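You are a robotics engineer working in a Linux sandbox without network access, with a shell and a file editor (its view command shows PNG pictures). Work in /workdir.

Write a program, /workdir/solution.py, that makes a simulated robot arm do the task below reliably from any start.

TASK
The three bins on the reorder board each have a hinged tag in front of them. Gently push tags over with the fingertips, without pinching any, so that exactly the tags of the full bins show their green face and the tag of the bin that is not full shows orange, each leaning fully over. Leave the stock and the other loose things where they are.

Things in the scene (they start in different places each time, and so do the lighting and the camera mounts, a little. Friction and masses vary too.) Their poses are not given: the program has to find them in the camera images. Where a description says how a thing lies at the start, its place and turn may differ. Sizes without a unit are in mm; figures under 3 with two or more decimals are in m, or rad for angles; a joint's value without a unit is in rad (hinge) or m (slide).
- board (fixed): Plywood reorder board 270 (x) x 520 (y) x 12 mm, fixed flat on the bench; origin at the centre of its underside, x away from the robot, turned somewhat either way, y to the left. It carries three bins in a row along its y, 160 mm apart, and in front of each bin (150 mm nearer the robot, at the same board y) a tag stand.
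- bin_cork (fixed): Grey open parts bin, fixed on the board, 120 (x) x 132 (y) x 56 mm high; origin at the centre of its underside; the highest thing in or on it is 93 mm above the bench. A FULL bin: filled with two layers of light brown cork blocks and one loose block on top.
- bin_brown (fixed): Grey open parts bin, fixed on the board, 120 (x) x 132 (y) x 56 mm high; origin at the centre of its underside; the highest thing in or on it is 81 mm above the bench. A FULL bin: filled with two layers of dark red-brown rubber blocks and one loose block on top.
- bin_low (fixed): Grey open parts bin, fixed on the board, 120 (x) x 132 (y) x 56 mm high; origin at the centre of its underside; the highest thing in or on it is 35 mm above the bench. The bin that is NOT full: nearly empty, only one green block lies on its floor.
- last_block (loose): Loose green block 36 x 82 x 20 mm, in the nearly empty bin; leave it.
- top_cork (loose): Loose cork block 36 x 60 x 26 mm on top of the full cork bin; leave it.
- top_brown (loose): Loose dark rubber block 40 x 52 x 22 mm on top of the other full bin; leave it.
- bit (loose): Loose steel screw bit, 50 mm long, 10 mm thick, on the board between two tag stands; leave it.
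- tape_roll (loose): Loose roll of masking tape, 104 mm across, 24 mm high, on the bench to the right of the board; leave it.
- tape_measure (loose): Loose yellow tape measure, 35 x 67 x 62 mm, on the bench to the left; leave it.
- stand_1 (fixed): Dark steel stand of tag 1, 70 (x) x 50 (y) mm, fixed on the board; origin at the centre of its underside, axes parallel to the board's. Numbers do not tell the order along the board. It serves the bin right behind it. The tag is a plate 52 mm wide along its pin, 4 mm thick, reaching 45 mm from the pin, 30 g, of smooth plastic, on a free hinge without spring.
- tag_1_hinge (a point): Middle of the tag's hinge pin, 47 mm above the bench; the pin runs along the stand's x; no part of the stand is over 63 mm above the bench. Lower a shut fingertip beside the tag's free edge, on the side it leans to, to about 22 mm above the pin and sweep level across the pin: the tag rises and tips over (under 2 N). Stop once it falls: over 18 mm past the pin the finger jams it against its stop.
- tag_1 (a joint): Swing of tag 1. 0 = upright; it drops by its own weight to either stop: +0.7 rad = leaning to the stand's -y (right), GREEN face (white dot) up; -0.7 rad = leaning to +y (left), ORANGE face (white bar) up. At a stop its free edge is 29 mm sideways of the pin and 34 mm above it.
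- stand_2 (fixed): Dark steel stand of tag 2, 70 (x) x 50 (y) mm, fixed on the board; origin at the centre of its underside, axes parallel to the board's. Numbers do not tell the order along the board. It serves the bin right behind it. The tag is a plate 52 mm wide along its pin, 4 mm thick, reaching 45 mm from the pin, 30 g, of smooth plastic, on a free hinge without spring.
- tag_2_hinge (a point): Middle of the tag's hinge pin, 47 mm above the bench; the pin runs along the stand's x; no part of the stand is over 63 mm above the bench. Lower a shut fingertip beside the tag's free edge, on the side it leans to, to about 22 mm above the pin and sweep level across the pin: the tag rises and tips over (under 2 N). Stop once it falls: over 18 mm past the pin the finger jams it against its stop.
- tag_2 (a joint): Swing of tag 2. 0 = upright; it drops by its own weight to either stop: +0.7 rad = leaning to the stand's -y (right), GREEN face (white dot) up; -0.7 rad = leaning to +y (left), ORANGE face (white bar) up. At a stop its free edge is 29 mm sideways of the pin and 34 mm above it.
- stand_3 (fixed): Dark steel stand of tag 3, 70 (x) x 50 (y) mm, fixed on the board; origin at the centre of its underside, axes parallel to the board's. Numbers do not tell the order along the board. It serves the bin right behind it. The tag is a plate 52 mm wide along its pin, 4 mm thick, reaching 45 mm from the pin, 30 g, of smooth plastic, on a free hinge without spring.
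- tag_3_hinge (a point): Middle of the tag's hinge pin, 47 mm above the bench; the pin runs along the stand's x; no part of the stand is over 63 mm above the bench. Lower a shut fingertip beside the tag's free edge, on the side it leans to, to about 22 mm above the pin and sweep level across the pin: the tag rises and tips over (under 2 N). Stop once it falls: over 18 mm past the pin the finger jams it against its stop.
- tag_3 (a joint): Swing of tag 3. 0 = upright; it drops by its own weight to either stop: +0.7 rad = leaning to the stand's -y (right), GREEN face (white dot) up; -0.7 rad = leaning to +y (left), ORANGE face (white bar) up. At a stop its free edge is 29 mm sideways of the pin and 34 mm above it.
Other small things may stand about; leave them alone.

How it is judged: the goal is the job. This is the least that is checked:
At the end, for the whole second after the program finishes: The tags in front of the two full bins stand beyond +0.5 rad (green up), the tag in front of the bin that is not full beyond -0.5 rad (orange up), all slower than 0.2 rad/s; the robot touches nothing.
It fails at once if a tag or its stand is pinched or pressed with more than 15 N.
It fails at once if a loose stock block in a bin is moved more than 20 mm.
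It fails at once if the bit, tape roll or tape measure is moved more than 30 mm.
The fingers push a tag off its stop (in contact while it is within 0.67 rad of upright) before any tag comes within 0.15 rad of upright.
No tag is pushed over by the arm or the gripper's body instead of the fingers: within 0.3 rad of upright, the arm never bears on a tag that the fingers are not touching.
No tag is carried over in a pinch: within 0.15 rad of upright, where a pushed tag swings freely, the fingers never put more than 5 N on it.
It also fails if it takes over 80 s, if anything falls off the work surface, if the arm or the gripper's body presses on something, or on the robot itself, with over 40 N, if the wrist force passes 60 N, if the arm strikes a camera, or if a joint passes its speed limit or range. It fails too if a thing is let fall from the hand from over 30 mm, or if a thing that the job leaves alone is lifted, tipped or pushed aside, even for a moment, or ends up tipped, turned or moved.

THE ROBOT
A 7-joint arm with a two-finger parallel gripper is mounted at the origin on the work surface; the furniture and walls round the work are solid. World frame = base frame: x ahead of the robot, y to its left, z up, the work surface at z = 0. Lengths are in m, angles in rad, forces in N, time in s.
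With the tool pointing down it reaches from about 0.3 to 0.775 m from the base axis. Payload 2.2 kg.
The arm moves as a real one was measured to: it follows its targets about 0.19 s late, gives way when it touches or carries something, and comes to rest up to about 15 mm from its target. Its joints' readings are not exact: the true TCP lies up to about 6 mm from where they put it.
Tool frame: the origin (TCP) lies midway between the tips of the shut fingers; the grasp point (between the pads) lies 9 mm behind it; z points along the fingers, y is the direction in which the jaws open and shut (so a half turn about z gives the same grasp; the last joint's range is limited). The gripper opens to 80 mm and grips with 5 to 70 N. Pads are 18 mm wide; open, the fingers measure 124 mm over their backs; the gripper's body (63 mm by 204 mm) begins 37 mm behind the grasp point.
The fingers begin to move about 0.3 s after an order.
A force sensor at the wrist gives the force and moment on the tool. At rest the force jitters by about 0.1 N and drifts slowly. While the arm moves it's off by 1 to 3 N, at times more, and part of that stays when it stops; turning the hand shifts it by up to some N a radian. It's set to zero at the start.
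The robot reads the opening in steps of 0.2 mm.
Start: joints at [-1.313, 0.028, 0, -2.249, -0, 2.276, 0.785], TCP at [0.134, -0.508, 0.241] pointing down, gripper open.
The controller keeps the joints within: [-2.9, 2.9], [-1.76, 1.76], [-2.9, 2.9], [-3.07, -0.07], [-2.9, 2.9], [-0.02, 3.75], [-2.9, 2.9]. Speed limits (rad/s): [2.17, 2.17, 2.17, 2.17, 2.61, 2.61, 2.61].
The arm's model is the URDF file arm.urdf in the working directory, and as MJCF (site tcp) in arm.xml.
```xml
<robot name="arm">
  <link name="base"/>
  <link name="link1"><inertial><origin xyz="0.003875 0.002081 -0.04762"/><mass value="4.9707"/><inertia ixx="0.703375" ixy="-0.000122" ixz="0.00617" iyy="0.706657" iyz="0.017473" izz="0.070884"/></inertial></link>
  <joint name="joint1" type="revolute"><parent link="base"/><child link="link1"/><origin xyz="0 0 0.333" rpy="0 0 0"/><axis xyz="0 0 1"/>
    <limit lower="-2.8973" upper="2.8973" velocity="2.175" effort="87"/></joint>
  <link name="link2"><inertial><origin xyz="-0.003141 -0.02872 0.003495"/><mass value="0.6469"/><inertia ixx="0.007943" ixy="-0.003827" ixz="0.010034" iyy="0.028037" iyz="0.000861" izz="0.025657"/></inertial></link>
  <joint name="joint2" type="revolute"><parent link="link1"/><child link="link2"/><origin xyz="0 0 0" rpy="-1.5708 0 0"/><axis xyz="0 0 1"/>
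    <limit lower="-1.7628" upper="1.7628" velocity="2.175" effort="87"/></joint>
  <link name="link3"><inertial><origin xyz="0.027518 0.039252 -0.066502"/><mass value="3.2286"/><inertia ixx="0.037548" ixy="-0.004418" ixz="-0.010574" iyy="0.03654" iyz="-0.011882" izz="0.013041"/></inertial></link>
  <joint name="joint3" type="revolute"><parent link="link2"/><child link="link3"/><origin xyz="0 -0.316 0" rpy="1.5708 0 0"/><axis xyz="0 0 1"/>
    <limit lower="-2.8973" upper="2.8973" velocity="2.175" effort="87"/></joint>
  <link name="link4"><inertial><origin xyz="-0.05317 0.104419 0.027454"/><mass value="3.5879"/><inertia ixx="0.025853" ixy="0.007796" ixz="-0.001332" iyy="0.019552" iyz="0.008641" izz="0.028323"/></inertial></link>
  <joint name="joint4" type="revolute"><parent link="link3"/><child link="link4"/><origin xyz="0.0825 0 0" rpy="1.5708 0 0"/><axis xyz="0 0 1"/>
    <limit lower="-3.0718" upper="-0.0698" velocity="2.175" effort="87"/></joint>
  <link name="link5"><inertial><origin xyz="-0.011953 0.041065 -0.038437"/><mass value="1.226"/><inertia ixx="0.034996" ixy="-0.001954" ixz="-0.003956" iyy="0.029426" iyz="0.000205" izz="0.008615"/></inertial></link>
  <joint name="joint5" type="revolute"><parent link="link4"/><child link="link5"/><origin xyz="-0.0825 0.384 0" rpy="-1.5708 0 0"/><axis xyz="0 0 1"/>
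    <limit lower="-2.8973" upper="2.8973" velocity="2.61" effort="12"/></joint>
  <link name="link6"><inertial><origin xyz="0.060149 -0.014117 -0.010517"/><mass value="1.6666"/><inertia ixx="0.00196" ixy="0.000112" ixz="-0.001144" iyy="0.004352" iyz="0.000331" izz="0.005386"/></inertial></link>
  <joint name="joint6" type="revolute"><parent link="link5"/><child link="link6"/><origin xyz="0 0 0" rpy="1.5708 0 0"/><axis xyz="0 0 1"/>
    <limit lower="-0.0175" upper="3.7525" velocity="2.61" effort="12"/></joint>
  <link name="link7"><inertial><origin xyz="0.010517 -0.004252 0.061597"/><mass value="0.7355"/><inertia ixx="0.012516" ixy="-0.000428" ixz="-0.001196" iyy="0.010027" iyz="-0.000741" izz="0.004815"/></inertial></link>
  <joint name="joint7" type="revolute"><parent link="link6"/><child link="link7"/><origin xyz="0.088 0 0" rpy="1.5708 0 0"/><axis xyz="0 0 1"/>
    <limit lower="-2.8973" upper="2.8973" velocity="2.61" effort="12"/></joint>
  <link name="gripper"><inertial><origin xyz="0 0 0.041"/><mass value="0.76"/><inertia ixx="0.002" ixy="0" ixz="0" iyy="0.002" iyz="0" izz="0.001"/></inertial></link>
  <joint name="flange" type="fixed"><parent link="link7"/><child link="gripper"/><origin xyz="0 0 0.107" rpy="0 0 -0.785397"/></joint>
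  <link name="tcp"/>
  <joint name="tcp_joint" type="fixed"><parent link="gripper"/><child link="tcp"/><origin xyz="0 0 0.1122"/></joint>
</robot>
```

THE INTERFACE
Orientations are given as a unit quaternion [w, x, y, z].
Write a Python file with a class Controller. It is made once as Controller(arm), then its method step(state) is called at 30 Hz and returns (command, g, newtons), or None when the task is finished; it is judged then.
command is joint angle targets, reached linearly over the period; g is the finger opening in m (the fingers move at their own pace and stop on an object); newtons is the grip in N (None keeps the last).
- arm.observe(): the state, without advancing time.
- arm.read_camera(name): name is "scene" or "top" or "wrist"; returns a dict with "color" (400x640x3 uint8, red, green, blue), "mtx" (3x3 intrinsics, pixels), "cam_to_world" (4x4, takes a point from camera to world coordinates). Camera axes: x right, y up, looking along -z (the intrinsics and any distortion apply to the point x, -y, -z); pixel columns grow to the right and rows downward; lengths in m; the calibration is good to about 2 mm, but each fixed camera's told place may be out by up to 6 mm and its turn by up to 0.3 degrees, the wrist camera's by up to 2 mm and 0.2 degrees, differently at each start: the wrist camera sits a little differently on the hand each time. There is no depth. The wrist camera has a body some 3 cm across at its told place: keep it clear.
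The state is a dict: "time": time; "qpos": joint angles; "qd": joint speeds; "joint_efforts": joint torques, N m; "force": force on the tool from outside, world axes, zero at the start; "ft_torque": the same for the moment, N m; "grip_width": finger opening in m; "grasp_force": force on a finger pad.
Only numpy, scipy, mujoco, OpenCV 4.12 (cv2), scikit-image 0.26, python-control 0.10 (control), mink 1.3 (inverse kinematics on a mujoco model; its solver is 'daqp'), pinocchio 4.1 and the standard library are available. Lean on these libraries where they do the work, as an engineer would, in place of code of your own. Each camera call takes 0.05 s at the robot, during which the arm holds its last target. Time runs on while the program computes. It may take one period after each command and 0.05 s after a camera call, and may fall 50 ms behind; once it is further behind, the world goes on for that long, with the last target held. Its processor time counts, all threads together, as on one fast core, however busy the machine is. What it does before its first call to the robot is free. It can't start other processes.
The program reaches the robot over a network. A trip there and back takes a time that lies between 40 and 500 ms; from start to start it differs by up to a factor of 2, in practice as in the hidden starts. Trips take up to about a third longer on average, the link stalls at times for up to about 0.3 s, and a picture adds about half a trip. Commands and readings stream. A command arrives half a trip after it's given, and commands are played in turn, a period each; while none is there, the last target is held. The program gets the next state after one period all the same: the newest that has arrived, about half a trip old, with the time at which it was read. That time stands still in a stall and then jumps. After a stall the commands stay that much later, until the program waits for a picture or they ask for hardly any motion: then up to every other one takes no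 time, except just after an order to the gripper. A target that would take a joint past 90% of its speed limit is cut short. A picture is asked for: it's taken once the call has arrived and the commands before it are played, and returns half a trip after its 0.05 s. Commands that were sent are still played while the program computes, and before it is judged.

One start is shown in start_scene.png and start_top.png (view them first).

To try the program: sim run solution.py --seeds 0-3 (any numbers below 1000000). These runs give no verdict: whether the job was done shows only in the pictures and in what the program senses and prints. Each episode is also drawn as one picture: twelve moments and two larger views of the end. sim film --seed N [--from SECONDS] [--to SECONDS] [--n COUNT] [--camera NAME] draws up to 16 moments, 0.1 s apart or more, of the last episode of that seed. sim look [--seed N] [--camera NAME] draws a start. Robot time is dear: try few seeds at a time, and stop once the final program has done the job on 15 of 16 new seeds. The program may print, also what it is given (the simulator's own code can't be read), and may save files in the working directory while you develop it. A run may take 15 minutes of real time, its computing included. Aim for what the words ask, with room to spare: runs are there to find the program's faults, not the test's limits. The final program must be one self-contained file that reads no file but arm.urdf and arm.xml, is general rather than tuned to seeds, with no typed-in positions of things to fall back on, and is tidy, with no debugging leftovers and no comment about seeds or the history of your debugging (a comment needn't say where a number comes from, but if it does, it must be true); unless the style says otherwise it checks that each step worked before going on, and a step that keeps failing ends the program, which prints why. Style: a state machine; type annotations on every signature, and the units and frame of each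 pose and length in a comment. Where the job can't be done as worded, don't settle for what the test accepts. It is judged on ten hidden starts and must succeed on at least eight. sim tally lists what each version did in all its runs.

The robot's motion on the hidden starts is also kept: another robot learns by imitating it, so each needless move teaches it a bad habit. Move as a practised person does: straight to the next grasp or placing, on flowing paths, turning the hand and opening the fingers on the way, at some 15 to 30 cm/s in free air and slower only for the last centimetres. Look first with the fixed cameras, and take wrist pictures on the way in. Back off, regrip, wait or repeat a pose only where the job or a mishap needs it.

View /workdir/start_scene.png

View /workdir/start_top.png

```bash
cd /workdir; ls -la; cat arm.xml; sim --help; nproc
```

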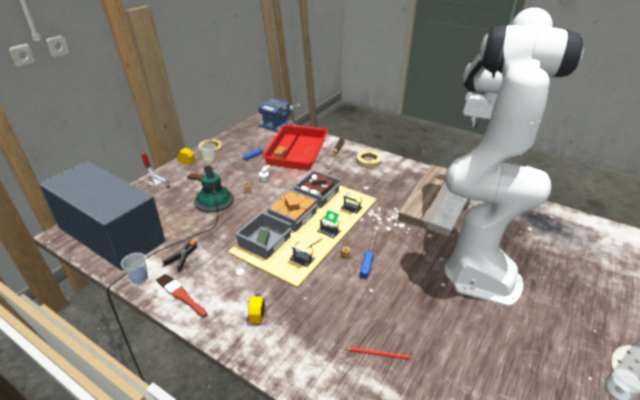

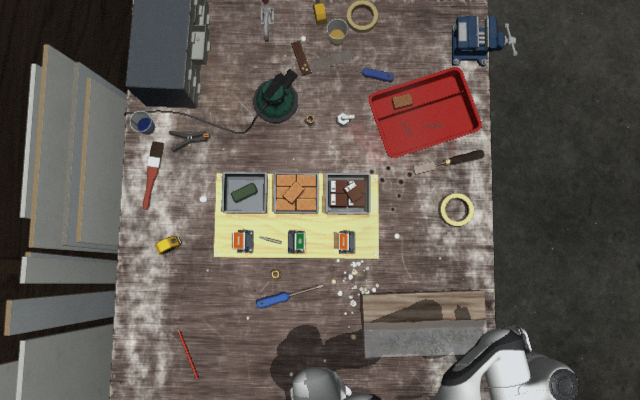

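```text
total 824
drwxr-xr-x  3 agent agent   4096 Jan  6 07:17 .
drwxr-xr-x 23 root  root    4096 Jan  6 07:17 ..
-rw-r--r--  1 agent agent   3571 Jan  1  1970 arm.urdf
-rw-r--r--  1 agent agent   2543 Jan  1  1970 arm.xml
drwxr-xr-x  2 agent agent   4096 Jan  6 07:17 pics
-rw-r--r--  1 agent agent 385492 Jan  1  1970 start_scene.png
-rw-r--r--  1 agent agent 432797 Jan  1  1970 start_top.png
<mujoco model="arm">
  <compiler angle="radian" eulerseq="XYZ"/>
  <worldbody>
    <body name="link1" pos="0 0 0.333" euler="0 0 0">
      <joint name="joint1" axis="0 0 1" range="-2.8973 2.8973" armature="0.187"/>
      <inertial pos="0.003875 0.002081 -0.04762" mass="4.9707" fullinertia="0.703375 0.706657 0.070884 -0.000122 0.00617 0.017473"/>
      <body name="link2" pos="0 0 0" euler="-1.5708 0 0">
        <joint name="joint2" axis="0 0 1" range="-1.7628 1.7628" armature="0.0886"/>
        <inertial pos="-0.003141 -0.02872 0.003495" mass="0.6469" fullinertia="0.007943 0.028037 0.025657 -0.003827 0.010034 0.000861"/>
        <body name="link3" pos="0 -0.316 0" euler="1.5708 0 0">
          <joint name="joint3" axis="0 0 1" range="-2.8973 2.8973" armature="0.0942"/>
          <inertial pos="0.027518 0.039252 -0.066502" mass="3.2286" fullinertia="0.037548 0.03654 0.013041 -0.004418 -0.010574 -0.011882"/>
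          <body name="link4" pos="0.0825 0 0" euler="1.5708 0 0">
            <joint name="joint4" axis="0 0 1" range="-3.0718 -0.0698" armature="0.119"/>
            <inertial pos="-0.05317 0.104419 0.027454" mass="3.5879" fullinertia="0.025853 0.019552 0.028323 0.007796 -0.001332 0.008641"/>
            <body name="link5" pos="-0.0825 0.384 0" euler="-1.5708 0 0">
              <joint name="joint5" axis="0 0 1" range="-2.8973 2.8973" armature="0.0706"/>
              <inertial pos="-0.011953 0.041065 -0.038437" mass="1.226" fullinertia="0.034996 0.029426 0.008615 -0.001954 -0.003956 0.000205"/>
              <body name="link6" pos="0 0 0" euler="1.5708 0 0">
                <joint name="joint6" axis="0 0 1" range="-0.0175 3.7525" armature="0.0382"/>
                <inertial pos="0.060149 -0.014117 -0.010517" mass="1.6666" fullinertia="0.00196 0.004352 0.005386 0.000112 -0.001144 0.000331"/>
                <body name="link7" pos="0.088 0 0" euler="1.5708 0 0">
                  <joint name="joint7" axis="0 0 1" range="-2.8973 2.8973" armature="0.0348"/>
                  <inertial pos="0.010517 -0.004252 0.061597" mass="0.7355" fullinertia="0.012516 0.010027 0.004815 -0.000428 -0.001196 -0.000741"/>
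                  <body name="gripper" pos="0 0 0.107" euler="0 0 -0.785397">
                    <inertial pos="0 0 0.041" mass="0.76" diaginertia="0.002 0.002 0.001"/>
                    <site name="tcp" pos="0 0 0.1122"/>
                  </body>
                </body>
              </body>
            </body>
          </body>
        </body>
      </body>
    </body>
  </worldbody>
</mujoco>usage: sim [-h] {run,look,film,tally} ...

positional arguments:
  {run,look,film,tally}

options:
  -h, --help            show this help message and exit
4
```

```bash
cd /workdir; for c in run look film tally; do sim $c --help; done; ls pics; python -c "import sys; print(sys.version)"; python -c "import matplotlib; print('mpl')"
```

```bash
cd /workdir; sim look --seed 1 --camera top; sim look --seed 1 --camera wrist; sim look --seed 2; ls pics
```

```text
usage: sim run [-h] [--seeds SEEDS] [--film] program

positional arguments:
  program

options:
  -h, --help     show this help message and exit
  --seeds SEEDS
  --film
usage: sim look [-h] [--seed SEED] [--camera CAMERA]

options:
  -h, --help       show this help message and exit
  --seed SEED
  --camera CAMERA
usage: sim film [-h] [--seed SEED] [--from START] [--to STOP] [--n N]
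                [--camera CAMERA]

options:
  -h, --help       show this help message and exit
  --seed SEED
  --from START
  --to STOP
  --n N
  --camera CAMERA
usage: sim tally [-h] [program]

positional arguments:
  program

options:
  -h, --help  show this help message and exit
3.13.15 (main, Aug  5 2026, 12:25:43) [GCC 15.3.0]
mpl
```

```text
picture: /workdir/pics/look_1.png
picture: /workdir/pics/look_2.png
picture: /workdir/pics/look_3.png
look_1.png
look_2.png
look_3.png
```

View /workdir/pics/look_1.png

View /workdir/pics/look_2.png

View /workdir/pics/look_3.png

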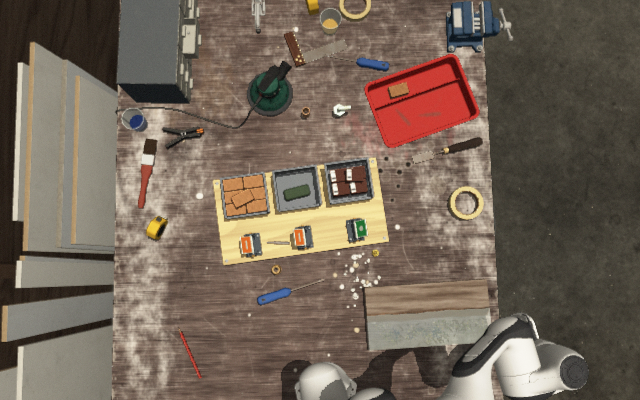

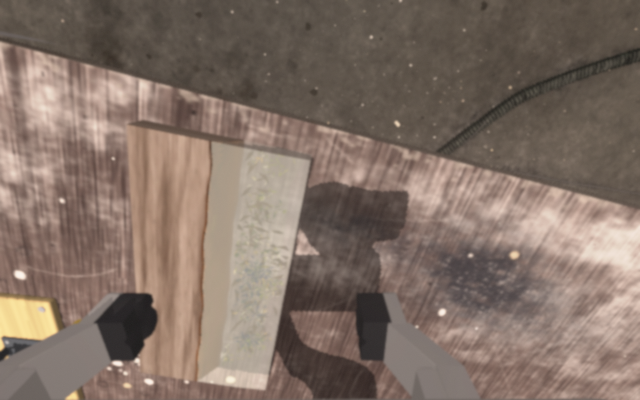

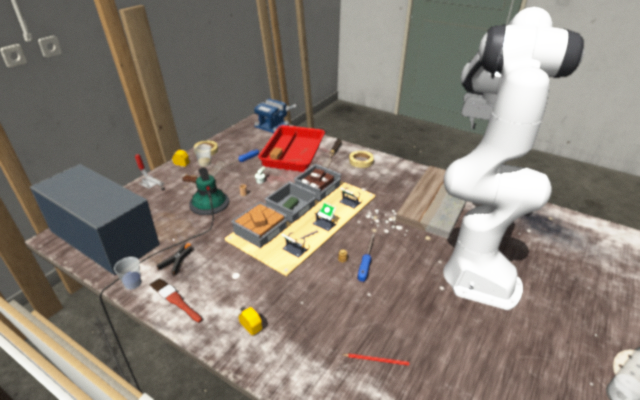

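```bash
mkdir -p /workdir/dev /workdir/data; cd /workdir; cat > dev/capture.py <<'E'
import numpy as np, pickle, time, os
class Controller:
    def __init__(self, arm):
        self.arm=arm
    def step(self, s):
        d={'state':s}
        for n in ('top','scene','wrist'):
            d[n]=self.arm.read_camera(n)
        k=len([f for f in os.listdir('/workdir/data') if f.startswith('cap')])
        name='/workdir/data/cap_%d.pkl'%int(d['top']['color'].astype(int).sum())
        pickle.dump(d,open(name,'wb'))
        print(name, s['time'], self.arm.observe()['time'])
        return None
E
time sim run dev/capture.py --seeds 0-7; ls data pics
```

```text
seed 0: ran (1.94 s)
  peaks (forces smoothed over 0.04 s; joint_speed as a share of its limit): {'wrist_N': 0.06, 'joint_speed': 0.0}
  printed:
    /workdir/data/cap_79360624.pkl 0.0 0.5917
seed 1: ran (1.85 s)
  peaks (forces smoothed over 0.04 s; joint_speed as a share of its limit): {'wrist_N': 0.06, 'joint_speed': 0.0}
  printed:
    /workdir/data/cap_78475186.pkl 0.0 0.5083
seed 2: ran (1.82 s)
  peaks (forces smoothed over 0.04 s; joint_speed as a share of its limit): {'wrist_N': 0.06, 'joint_speed': 0.0}
  printed:
    /workdir/data/cap_77499966.pkl 0.0 0.4833
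seed 3: ran (1.93 s)
  peaks (forces smoothed over 0.04 s; joint_speed as a share of its limit): {'wrist_N': 0.06, 'joint_speed': 0.0}
  printed:
    /workdir/data/cap_77772606.pkl 0.0 0.575
seed 4: ran (1.82 s)
  peaks (forces smoothed over 0.04 s; joint_speed as a share of its limit): {'wrist_N': 0.06, 'joint_speed': 0.0}
  printed:
    /workdir/data/cap_80179386.pkl 0.0 0.475
seed 5: ran (2.02 s)
  peaks (forces smoothed over 0.04 s; joint_speed as a share of its limit): {'wrist_N': 0.06, 'joint_speed': 0.0}
  printed:
    /workdir/data/cap_76021130.pkl 0.0 0.6583
seed 6: ran (1.96 s)
  peaks (forces smoothed over 0.04 s; joint_speed as a share of its limit): {'wrist_N': 0.06, 'joint_speed': 0.0}
  printed:
    /workdir/data/cap_68445610.pkl 0.0 0.6
seed 7: ran (1.9 s)
  peaks (forces smoothed over 0.04 s; joint_speed as a share of its limit): {'wrist_N': 0.06, 'joint_speed': 0.0}
  printed:
    /workdir/data/cap_67398668.pkl 0.0 0.55
8 run
data:
cap_67398668.pkl
cap_68445610.pkl
cap_76021130.pkl
cap_77499966.pkl
cap_77772606.pkl
cap_78475186.pkl
cap_79360624.pkl
cap_80179386.pkl

pics:
look_1.png
look_2.png
look_3.png

real	0m11.422s
user	0m0.027s
sys	0m0.005s
```

```bash
cd /workdir/data; i=0; for n in 79360624 78475186 77499966 77772606 80179386 76021130 68445610 67398668; do mv cap_$n.pkl s$i.pkl; i=$((i+1)); done; cd ..; cat > dev/v.py <<'E'
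import pickle,numpy as np,cv2,mujoco
np.set_printoptions(precision=4,suppress=True)
m=mujoco.MjModel.from_xml_path('arm.xml');D=mujoco.MjData(m)
ims=[]
for i in range(8):
    d=pickle.load(open(f'data/s{i}.pkl','rb'))
    if i<2:
        print(d['state'])
        for n in ('top','scene','wrist'): print(n,d[n].keys(),d[n]['mtx'],d[n]['cam_to_world'],sep='\n')
    D.qpos[:]=d['state']['qpos'];mujoco.mj_kinematics(m,D)
    T=np.eye(4);T[:3,:3]=D.site_xmat[0].reshape(3,3);T[:3,3]=D.site_xpos[0]
    if i<3: print(T,'\n',np.linalg.inv(T)@d['wrist']['cam_to_world'])
    ims.append(cv2.resize(d['top']['color'][140:290,185:415],None,fx=3,fy=3,interpolation=cv2.INTER_CUBIC))
cv2.imwrite('dev/o.png',np.vstack([np.hstack(ims[k:k+2]) for k in range(0,8,2)])[...,::-1])
E
python dev/v.py
```

View /workdir/dev/o.png

```text
{'time': 0.0, 'qpos': array([-1.3131,  0.0315,  0.0001, -2.2496, -0.    ,  2.2761,  0.7854]), 'qd': array([-0.0015, -0.0009, -0.0015, -0.001 ,  0.0001,  0.0025,  0.0008]), 'joint_efforts': array([ -0.0084, -29.7717,   0.0296,  21.3977,   0.4743,   2.4252,
         0.0851]), 'force': array([0., 0., 0.]), 'ft_torque': array([-0.0037, -0.0024, -0.0056]), 'grasp_force': 0.0, 'grip_width': 0.08052}
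top
dict_keys(['color', 'mtx', 'cam_to_world'])
[[535.1047   0.     314.289 ]
 [  0.     535.1047 209.2533]
 [  0.       0.       1.    ]]
[[ 0.0026  0.9922 -0.1245  0.3588]
 [-1.      0.0028  0.0013  0.0501]
 [ 0.0017  0.1245  0.9922  1.6759]
 [ 0.      0.      0.      1.    ]]
scene
dict_keys(['color', 'mtx', 'cam_to_world'])
[[429.0511   0.     314.6876]
 [  0.     429.0511 201.86  ]
 [  0.       0.       1.    ]]
[[-0.8571  0.2909 -0.4251 -0.1021]
 [-0.5147 -0.517   0.6839  1.0271]
 [-0.0208  0.805   0.5929  0.939 ]
 [ 0.      0.      0.      1.    ]]
wrist
dict_keys(['color', 'mtx', 'cam_to_world'])
[[292.7637   0.     319.119 ]
 [  0.     292.7637 197.2198]
 [  0.       0.       1.    ]]
[[-0.9669  0.2352  0.0988  0.1328]
 [-0.2551 -0.893  -0.3707 -0.5937]
 [ 0.0011 -0.3836  0.9235  0.3291]
 [ 0.      0.      0.      1.    ]]
[[ 0.2549 -0.967  -0.0013  0.1337]
 [-0.9669 -0.2549  0.0048 -0.5069]
 [-0.005  -0.     -1.      0.2388]
 [ 0.      0.      0.      1.    ]] 
 [[ 0.0002  0.9254  0.379   0.0832]
 [ 1.      0.0003 -0.001   0.023 ]
 [-0.0011  0.379  -0.9254 -0.0907]
 [ 0.      0.      0.      1.    ]]
{'time': 0.0, 'qpos': array([-1.3131,  0.0315,  0.0001, -2.2496,  0.    ,  2.2761,  0.7854]), 'qd': array([-0.0013, -0.0004,  0.0013,  0.0002,  0.0003,  0.0014,  0.0012]), 'joint_efforts': array([ -0.0072, -29.7633,   0.0337,  21.4077,   0.4818,   2.4285,
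         0.0849]), 'force': array([0., 0., 0.]), 'ft_torque': array([ 0.0055, -0.0127,  0.0038]), 'grasp_force': 0.0, 'grip_width': 0.08052}
top
dict_keys(['color', 'mtx', 'cam_to_world'])
[[535.1047   0.     314.289 ]
 [  0.     535.1047 209.2533]
 [  0.       0.       1.    ]]
[[-0.0192  0.9943 -0.1046  0.3586]
 [-0.9998 -0.0188  0.0047  0.0394]
 [ 0.0027  0.1047  0.9945  1.6714]
 [ 0.      0.      0.      1.    ]]
scene
dict_keys(['color', 'mtx', 'cam_to_world'])
[[429.0511   0.     314.6876]
 [  0.     429.0511 201.86  ]
 [  0.       0.       1.    ]]
[[-0.836   0.323  -0.4437 -0.0859]
 [-0.5487 -0.4986  0.671   1.0455]
 [-0.0045  0.8044  0.5941  0.9416]
 [ 0.      0.      0.      1.    ]]
wrist
dict_keys(['color', 'mtx', 'cam_to_world'])
[[292.7637   0.     319.119 ]
 [  0.     292.7637 197.2198]
 [  0.       0.       1.    ]]
[[-0.9669  0.2352  0.0988  0.1328]
 [-0.2551 -0.893  -0.3707 -0.5937]
 [ 0.0011 -0.3836  0.9235  0.3291]
 [ 0.      0.      0.      1.    ]]
[[ 0.2549 -0.967  -0.0013  0.1337]
 [-0.9669 -0.2549  0.0048 -0.5069]
 [-0.005  -0.     -1.      0.2388]
 [ 0.      0.      0.      1.    ]] 
 [[ 0.0002  0.9254  0.379   0.0832]
 [ 1.      0.0003 -0.001   0.023 ]
 [-0.0011  0.379  -0.9254 -0.0907]
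 [ 0.      0.      0.      1.    ]]
[[ 0.255  -0.967  -0.0013  0.1337]
 [-0.9669 -0.255   0.0048 -0.5069]
 [-0.0049 -0.     -1.      0.2388]
 [ 0.      0.      0.      1.    ]] 
 [[ 0.0001  0.9254  0.379   0.0832]
 [ 1.      0.0003 -0.001   0.023 ]
 [-0.0011  0.379  -0.9254 -0.0907]
 [ 0.      0.      0.      1.    ]]
```

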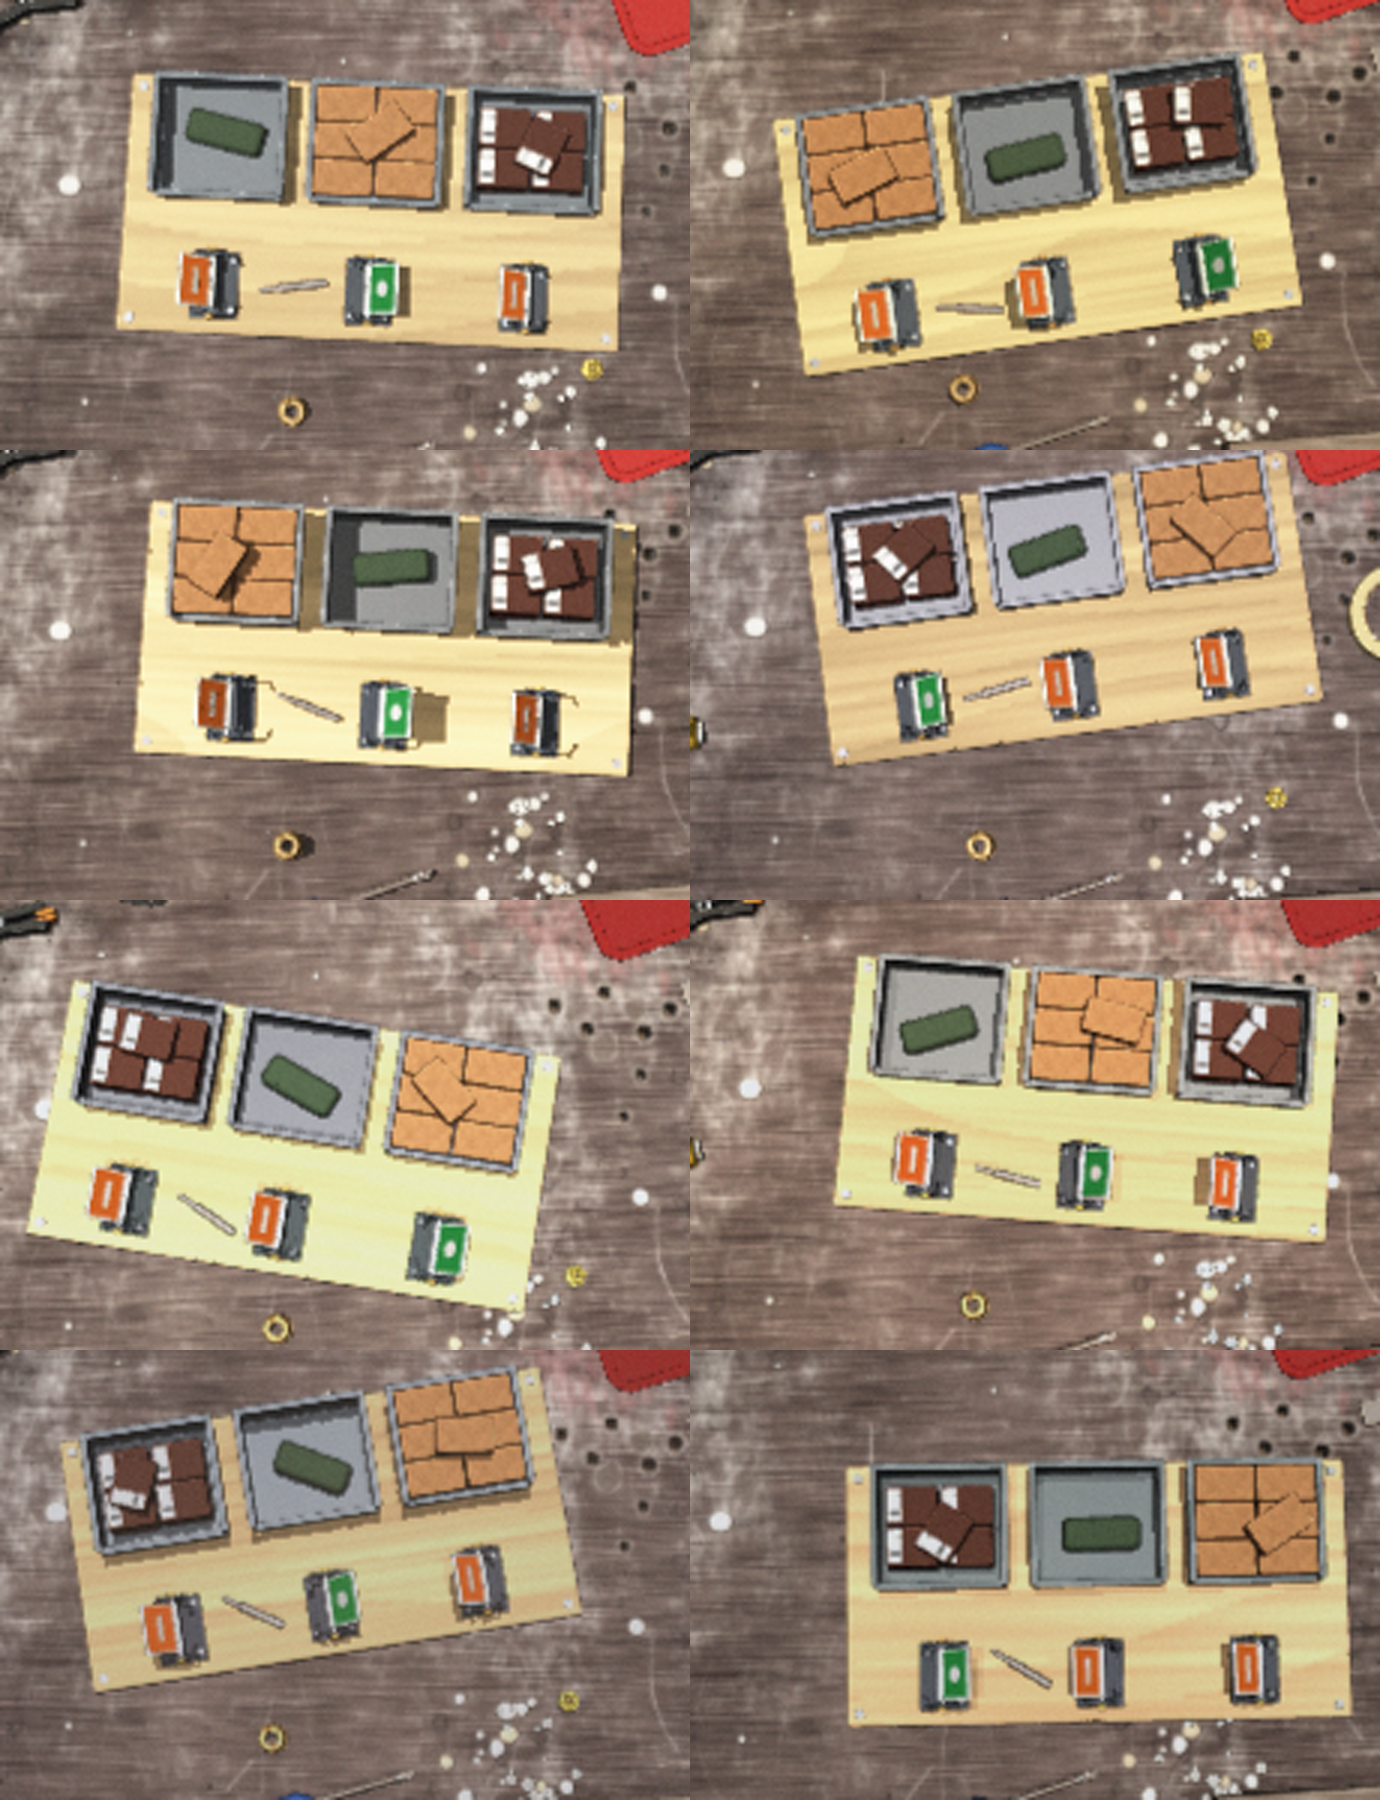

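```bash
cd /workdir; cat > dev/v2.py <<'E'
import pickle,numpy as np,cv2
def proj(c,P):
    T=c['cam_to_world'];q=(P-T[:3,3])@T[:3,:3]*[1,-1,-1];u=q@c['mtx'].T;return u[...,:2]/u[...,2:]
ims=[]
for i in (2,3,6,5):
    c=pickle.load(open(f'data/s{i}.pkl','rb'))['top']
    X,Y=np.meshgrid(np.arange(.75,.36,-.001),np.arange(.35,-.33,-.001),indexing='ij')
    uv=proj(c,np.stack([X,Y,X*0+.065],-1)).astype(np.float32)
    im=cv2.remap(c['color'],uv[...,0],uv[...,1],cv2.INTER_LINEAR)
    hsv=cv2.cvtColor(im,cv2.COLOR_RGB2HSV)
    h,s,v=[hsv[...,k] for k in range(3)]
    o=np.zeros_like(im); o[(h<16)&(h>4)&(s>150)]=(150,80,0);o[(h<16)&(h>4)&(s>180)]=(255,128,0); o[(h>45)&(h<85)&(s>70)]=(0,120,0);o[(h>45)&(h<85)&(s>130)]=(0,255,0);o[(h>=16)&(h<35)&(s>60)&(v>120)]=(90,90,90)
    ims.append(np.hstack([im,o]))
cv2.imwrite('dev/o.png',np.vstack(ims)[...,::-1])
E
python dev/v2.py
```

View /workdir/dev/o.png

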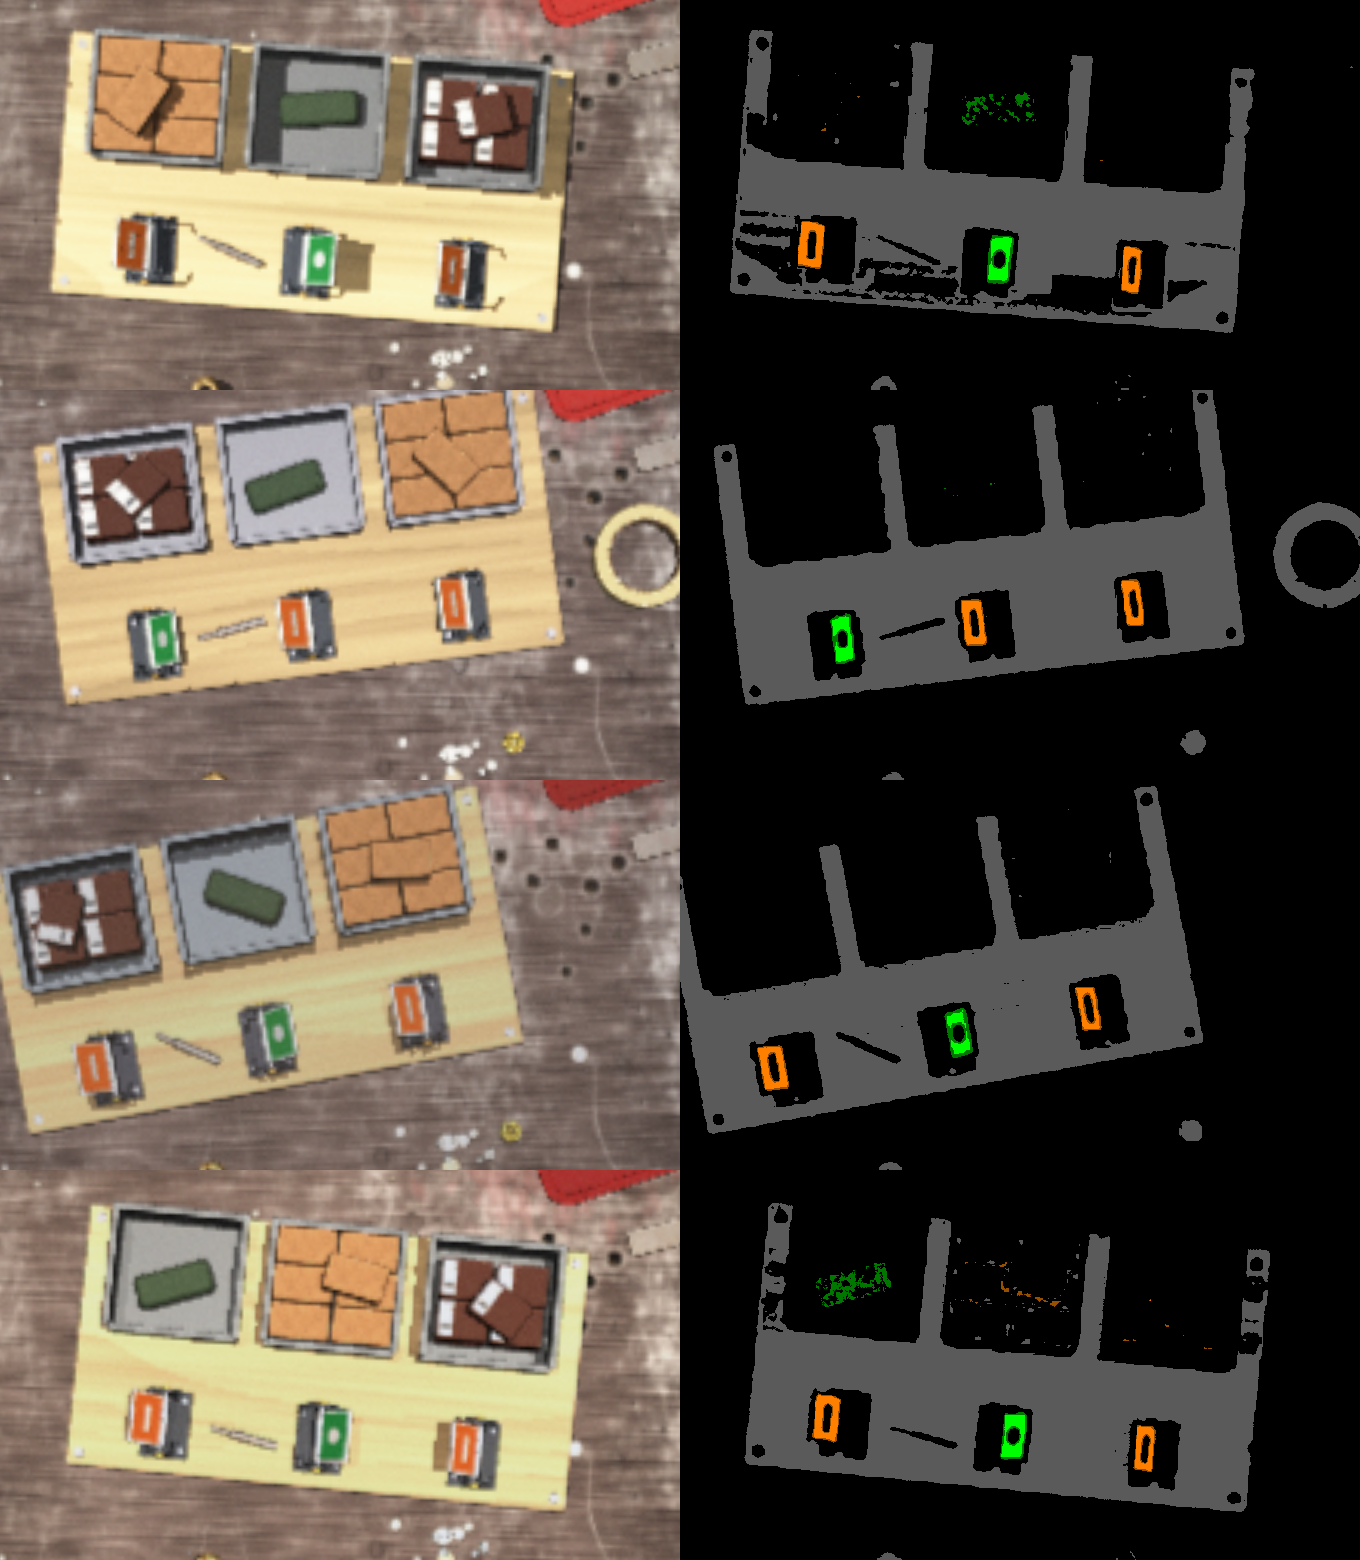

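```bash
cd /workdir; cat > dev/probe.py <<'E'
import numpy as np, pickle, cv2, mujoco, itertools
from scipy.spatial.transform import Rotation as Rot
m=mujoco.MjModel.from_xml_path('arm.xml');D=mujoco.MjData(m)
def fk(q):
    D.qpos[:]=q;mujoco.mj_kinematics(m,D);mujoco.mj_comPos(m,D)
    return D.site_xpos[0].copy(),D.site_xmat[0].reshape(3,3).copy()
def ik(q,p,yaw):
    R=Rot.from_euler('z',yaw).as_matrix()@np.diag([1,-1,-1]);q=q.copy()
    for _ in range(4):
        p0,R0=fk(q);J=np.zeros((6,7));mujoco.mj_jacSite(m,D,J[:3],J[3:],0)
        e=np.r_[p-p0,Rot.from_matrix(R@R0.T).as_rotvec()]
        k=[0,1,3,4,5,6];q[k]+=np.linalg.solve(J[:,k],e)
    return q
def back(c,uv,z):
    T=c['cam_to_world'];d=T[:3,:3]@(np.linalg.solve(c['mtx'],[*uv,1])*[1,-1,-1]);return T[:3,3]+d*(z-T[2,3])/d[2]
def tags(c):
    h,s,v=cv2.split(cv2.cvtColor(c['color'],cv2.COLOR_RGB2HSV));C=[]
    for lean,mk in ((1,(h<16)&(h>4)&(s>170)),(-1,(h>45)&(h<85)&(s>120))):
        n,l,st,ce=cv2.connectedComponentsWithStats(mk.astype(np.uint8))
        C+=[(back(c,ce[i],.067)-[0,lean*.014,0],lean) for i in range(1,n) if 30<st[i,4]<200]
    return min(itertools.permutations(C,3),key=lambda t:np.linalg.norm(t[0][0]+t[2][0]-2*t[1][0])+abs(np.linalg.norm(t[0][0]-t[2][0])-.32)+(t[0][0][1]>t[2][0][1]))
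class Controller:
    def __init__(s,arm): s.arm=arm;s.g=s.run();s.log=[];s.pics=[]
    def step(s,st):
        s.st=st;r=next(s.g,None)
        if r is None:
            pickle.dump((s.log,s.pics,s.T),open('/workdir/data/probe_%d.pkl'%s.id,'wb'));print(s.id);return None
        s.log.append((st,r.copy()));return r,0.0,10
    def mv(s,p,yaw,T):
        p0,y0=s.p,s.yaw;n=int(T*30)
        for i in range(1,n+1):
            u=i/n;u=u**3*(10-15*u+6*u*u);s.q=ik(s.q,p0+(p-p0)*u,y0+(yaw-y0)*u);yield s.q
        s.p,s.yaw=p,yaw
    def hold(s,T):
        for i in range(int(T*30)): yield s.q
    def pic(s):
        c=s.arm.read_camera('wrist');s.pics.append((len(s.log),c,s.arm.observe()))
    def run(s):
        c=s.arm.read_camera('top');s.id=int(c['color'].sum());T=s.T=tags(c);print(T)
        ey=T[2][0]-T[0][0];ey/=np.linalg.norm(ey);yaw=np.arctan2(-ey[0],ey[1])
        s.q=s.st['qpos'].copy();s.p,R=fk(s.q);s.yaw=np.arctan2(R[1,0],R[0,0])
        for k,(h,lean) in enumerate(T):
            P=lambda y,z:np.r_[(h+ey*lean*y)[:2],z]
            yield from s.mv(P(.047,.16),yaw,3 if k==0 else 1.2);s.pic()
            yield from s.hold(.7);s.pic()
            yield from s.mv(P(.047,.105),yaw,.7);yield from s.hold(.6);s.pic()
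            yield from s.mv(P(0,.105),yaw,.9);yield from s.hold(.7);s.pic()
E
sim run dev/probe.py --seeds 2
```

```text
seed 2: ran (19.88 s)
  peaks (forces smoothed over 0.04 s; joint_speed as a share of its limit): {'wrist_N': 1.37, 'joint_speed': 0.38}
  printed:
    ((array([ 0.4805539 , -0.11402093,  0.067     ]), 1), (array([0.49129003, 0.04503034, 0.067     ]), -1), (array([0.50640043, 0.20521165, 0.067     ]), 1))
    77499966
seed 2 drawn, picture: /workdir/pics/film_9_2.png
1 run
```

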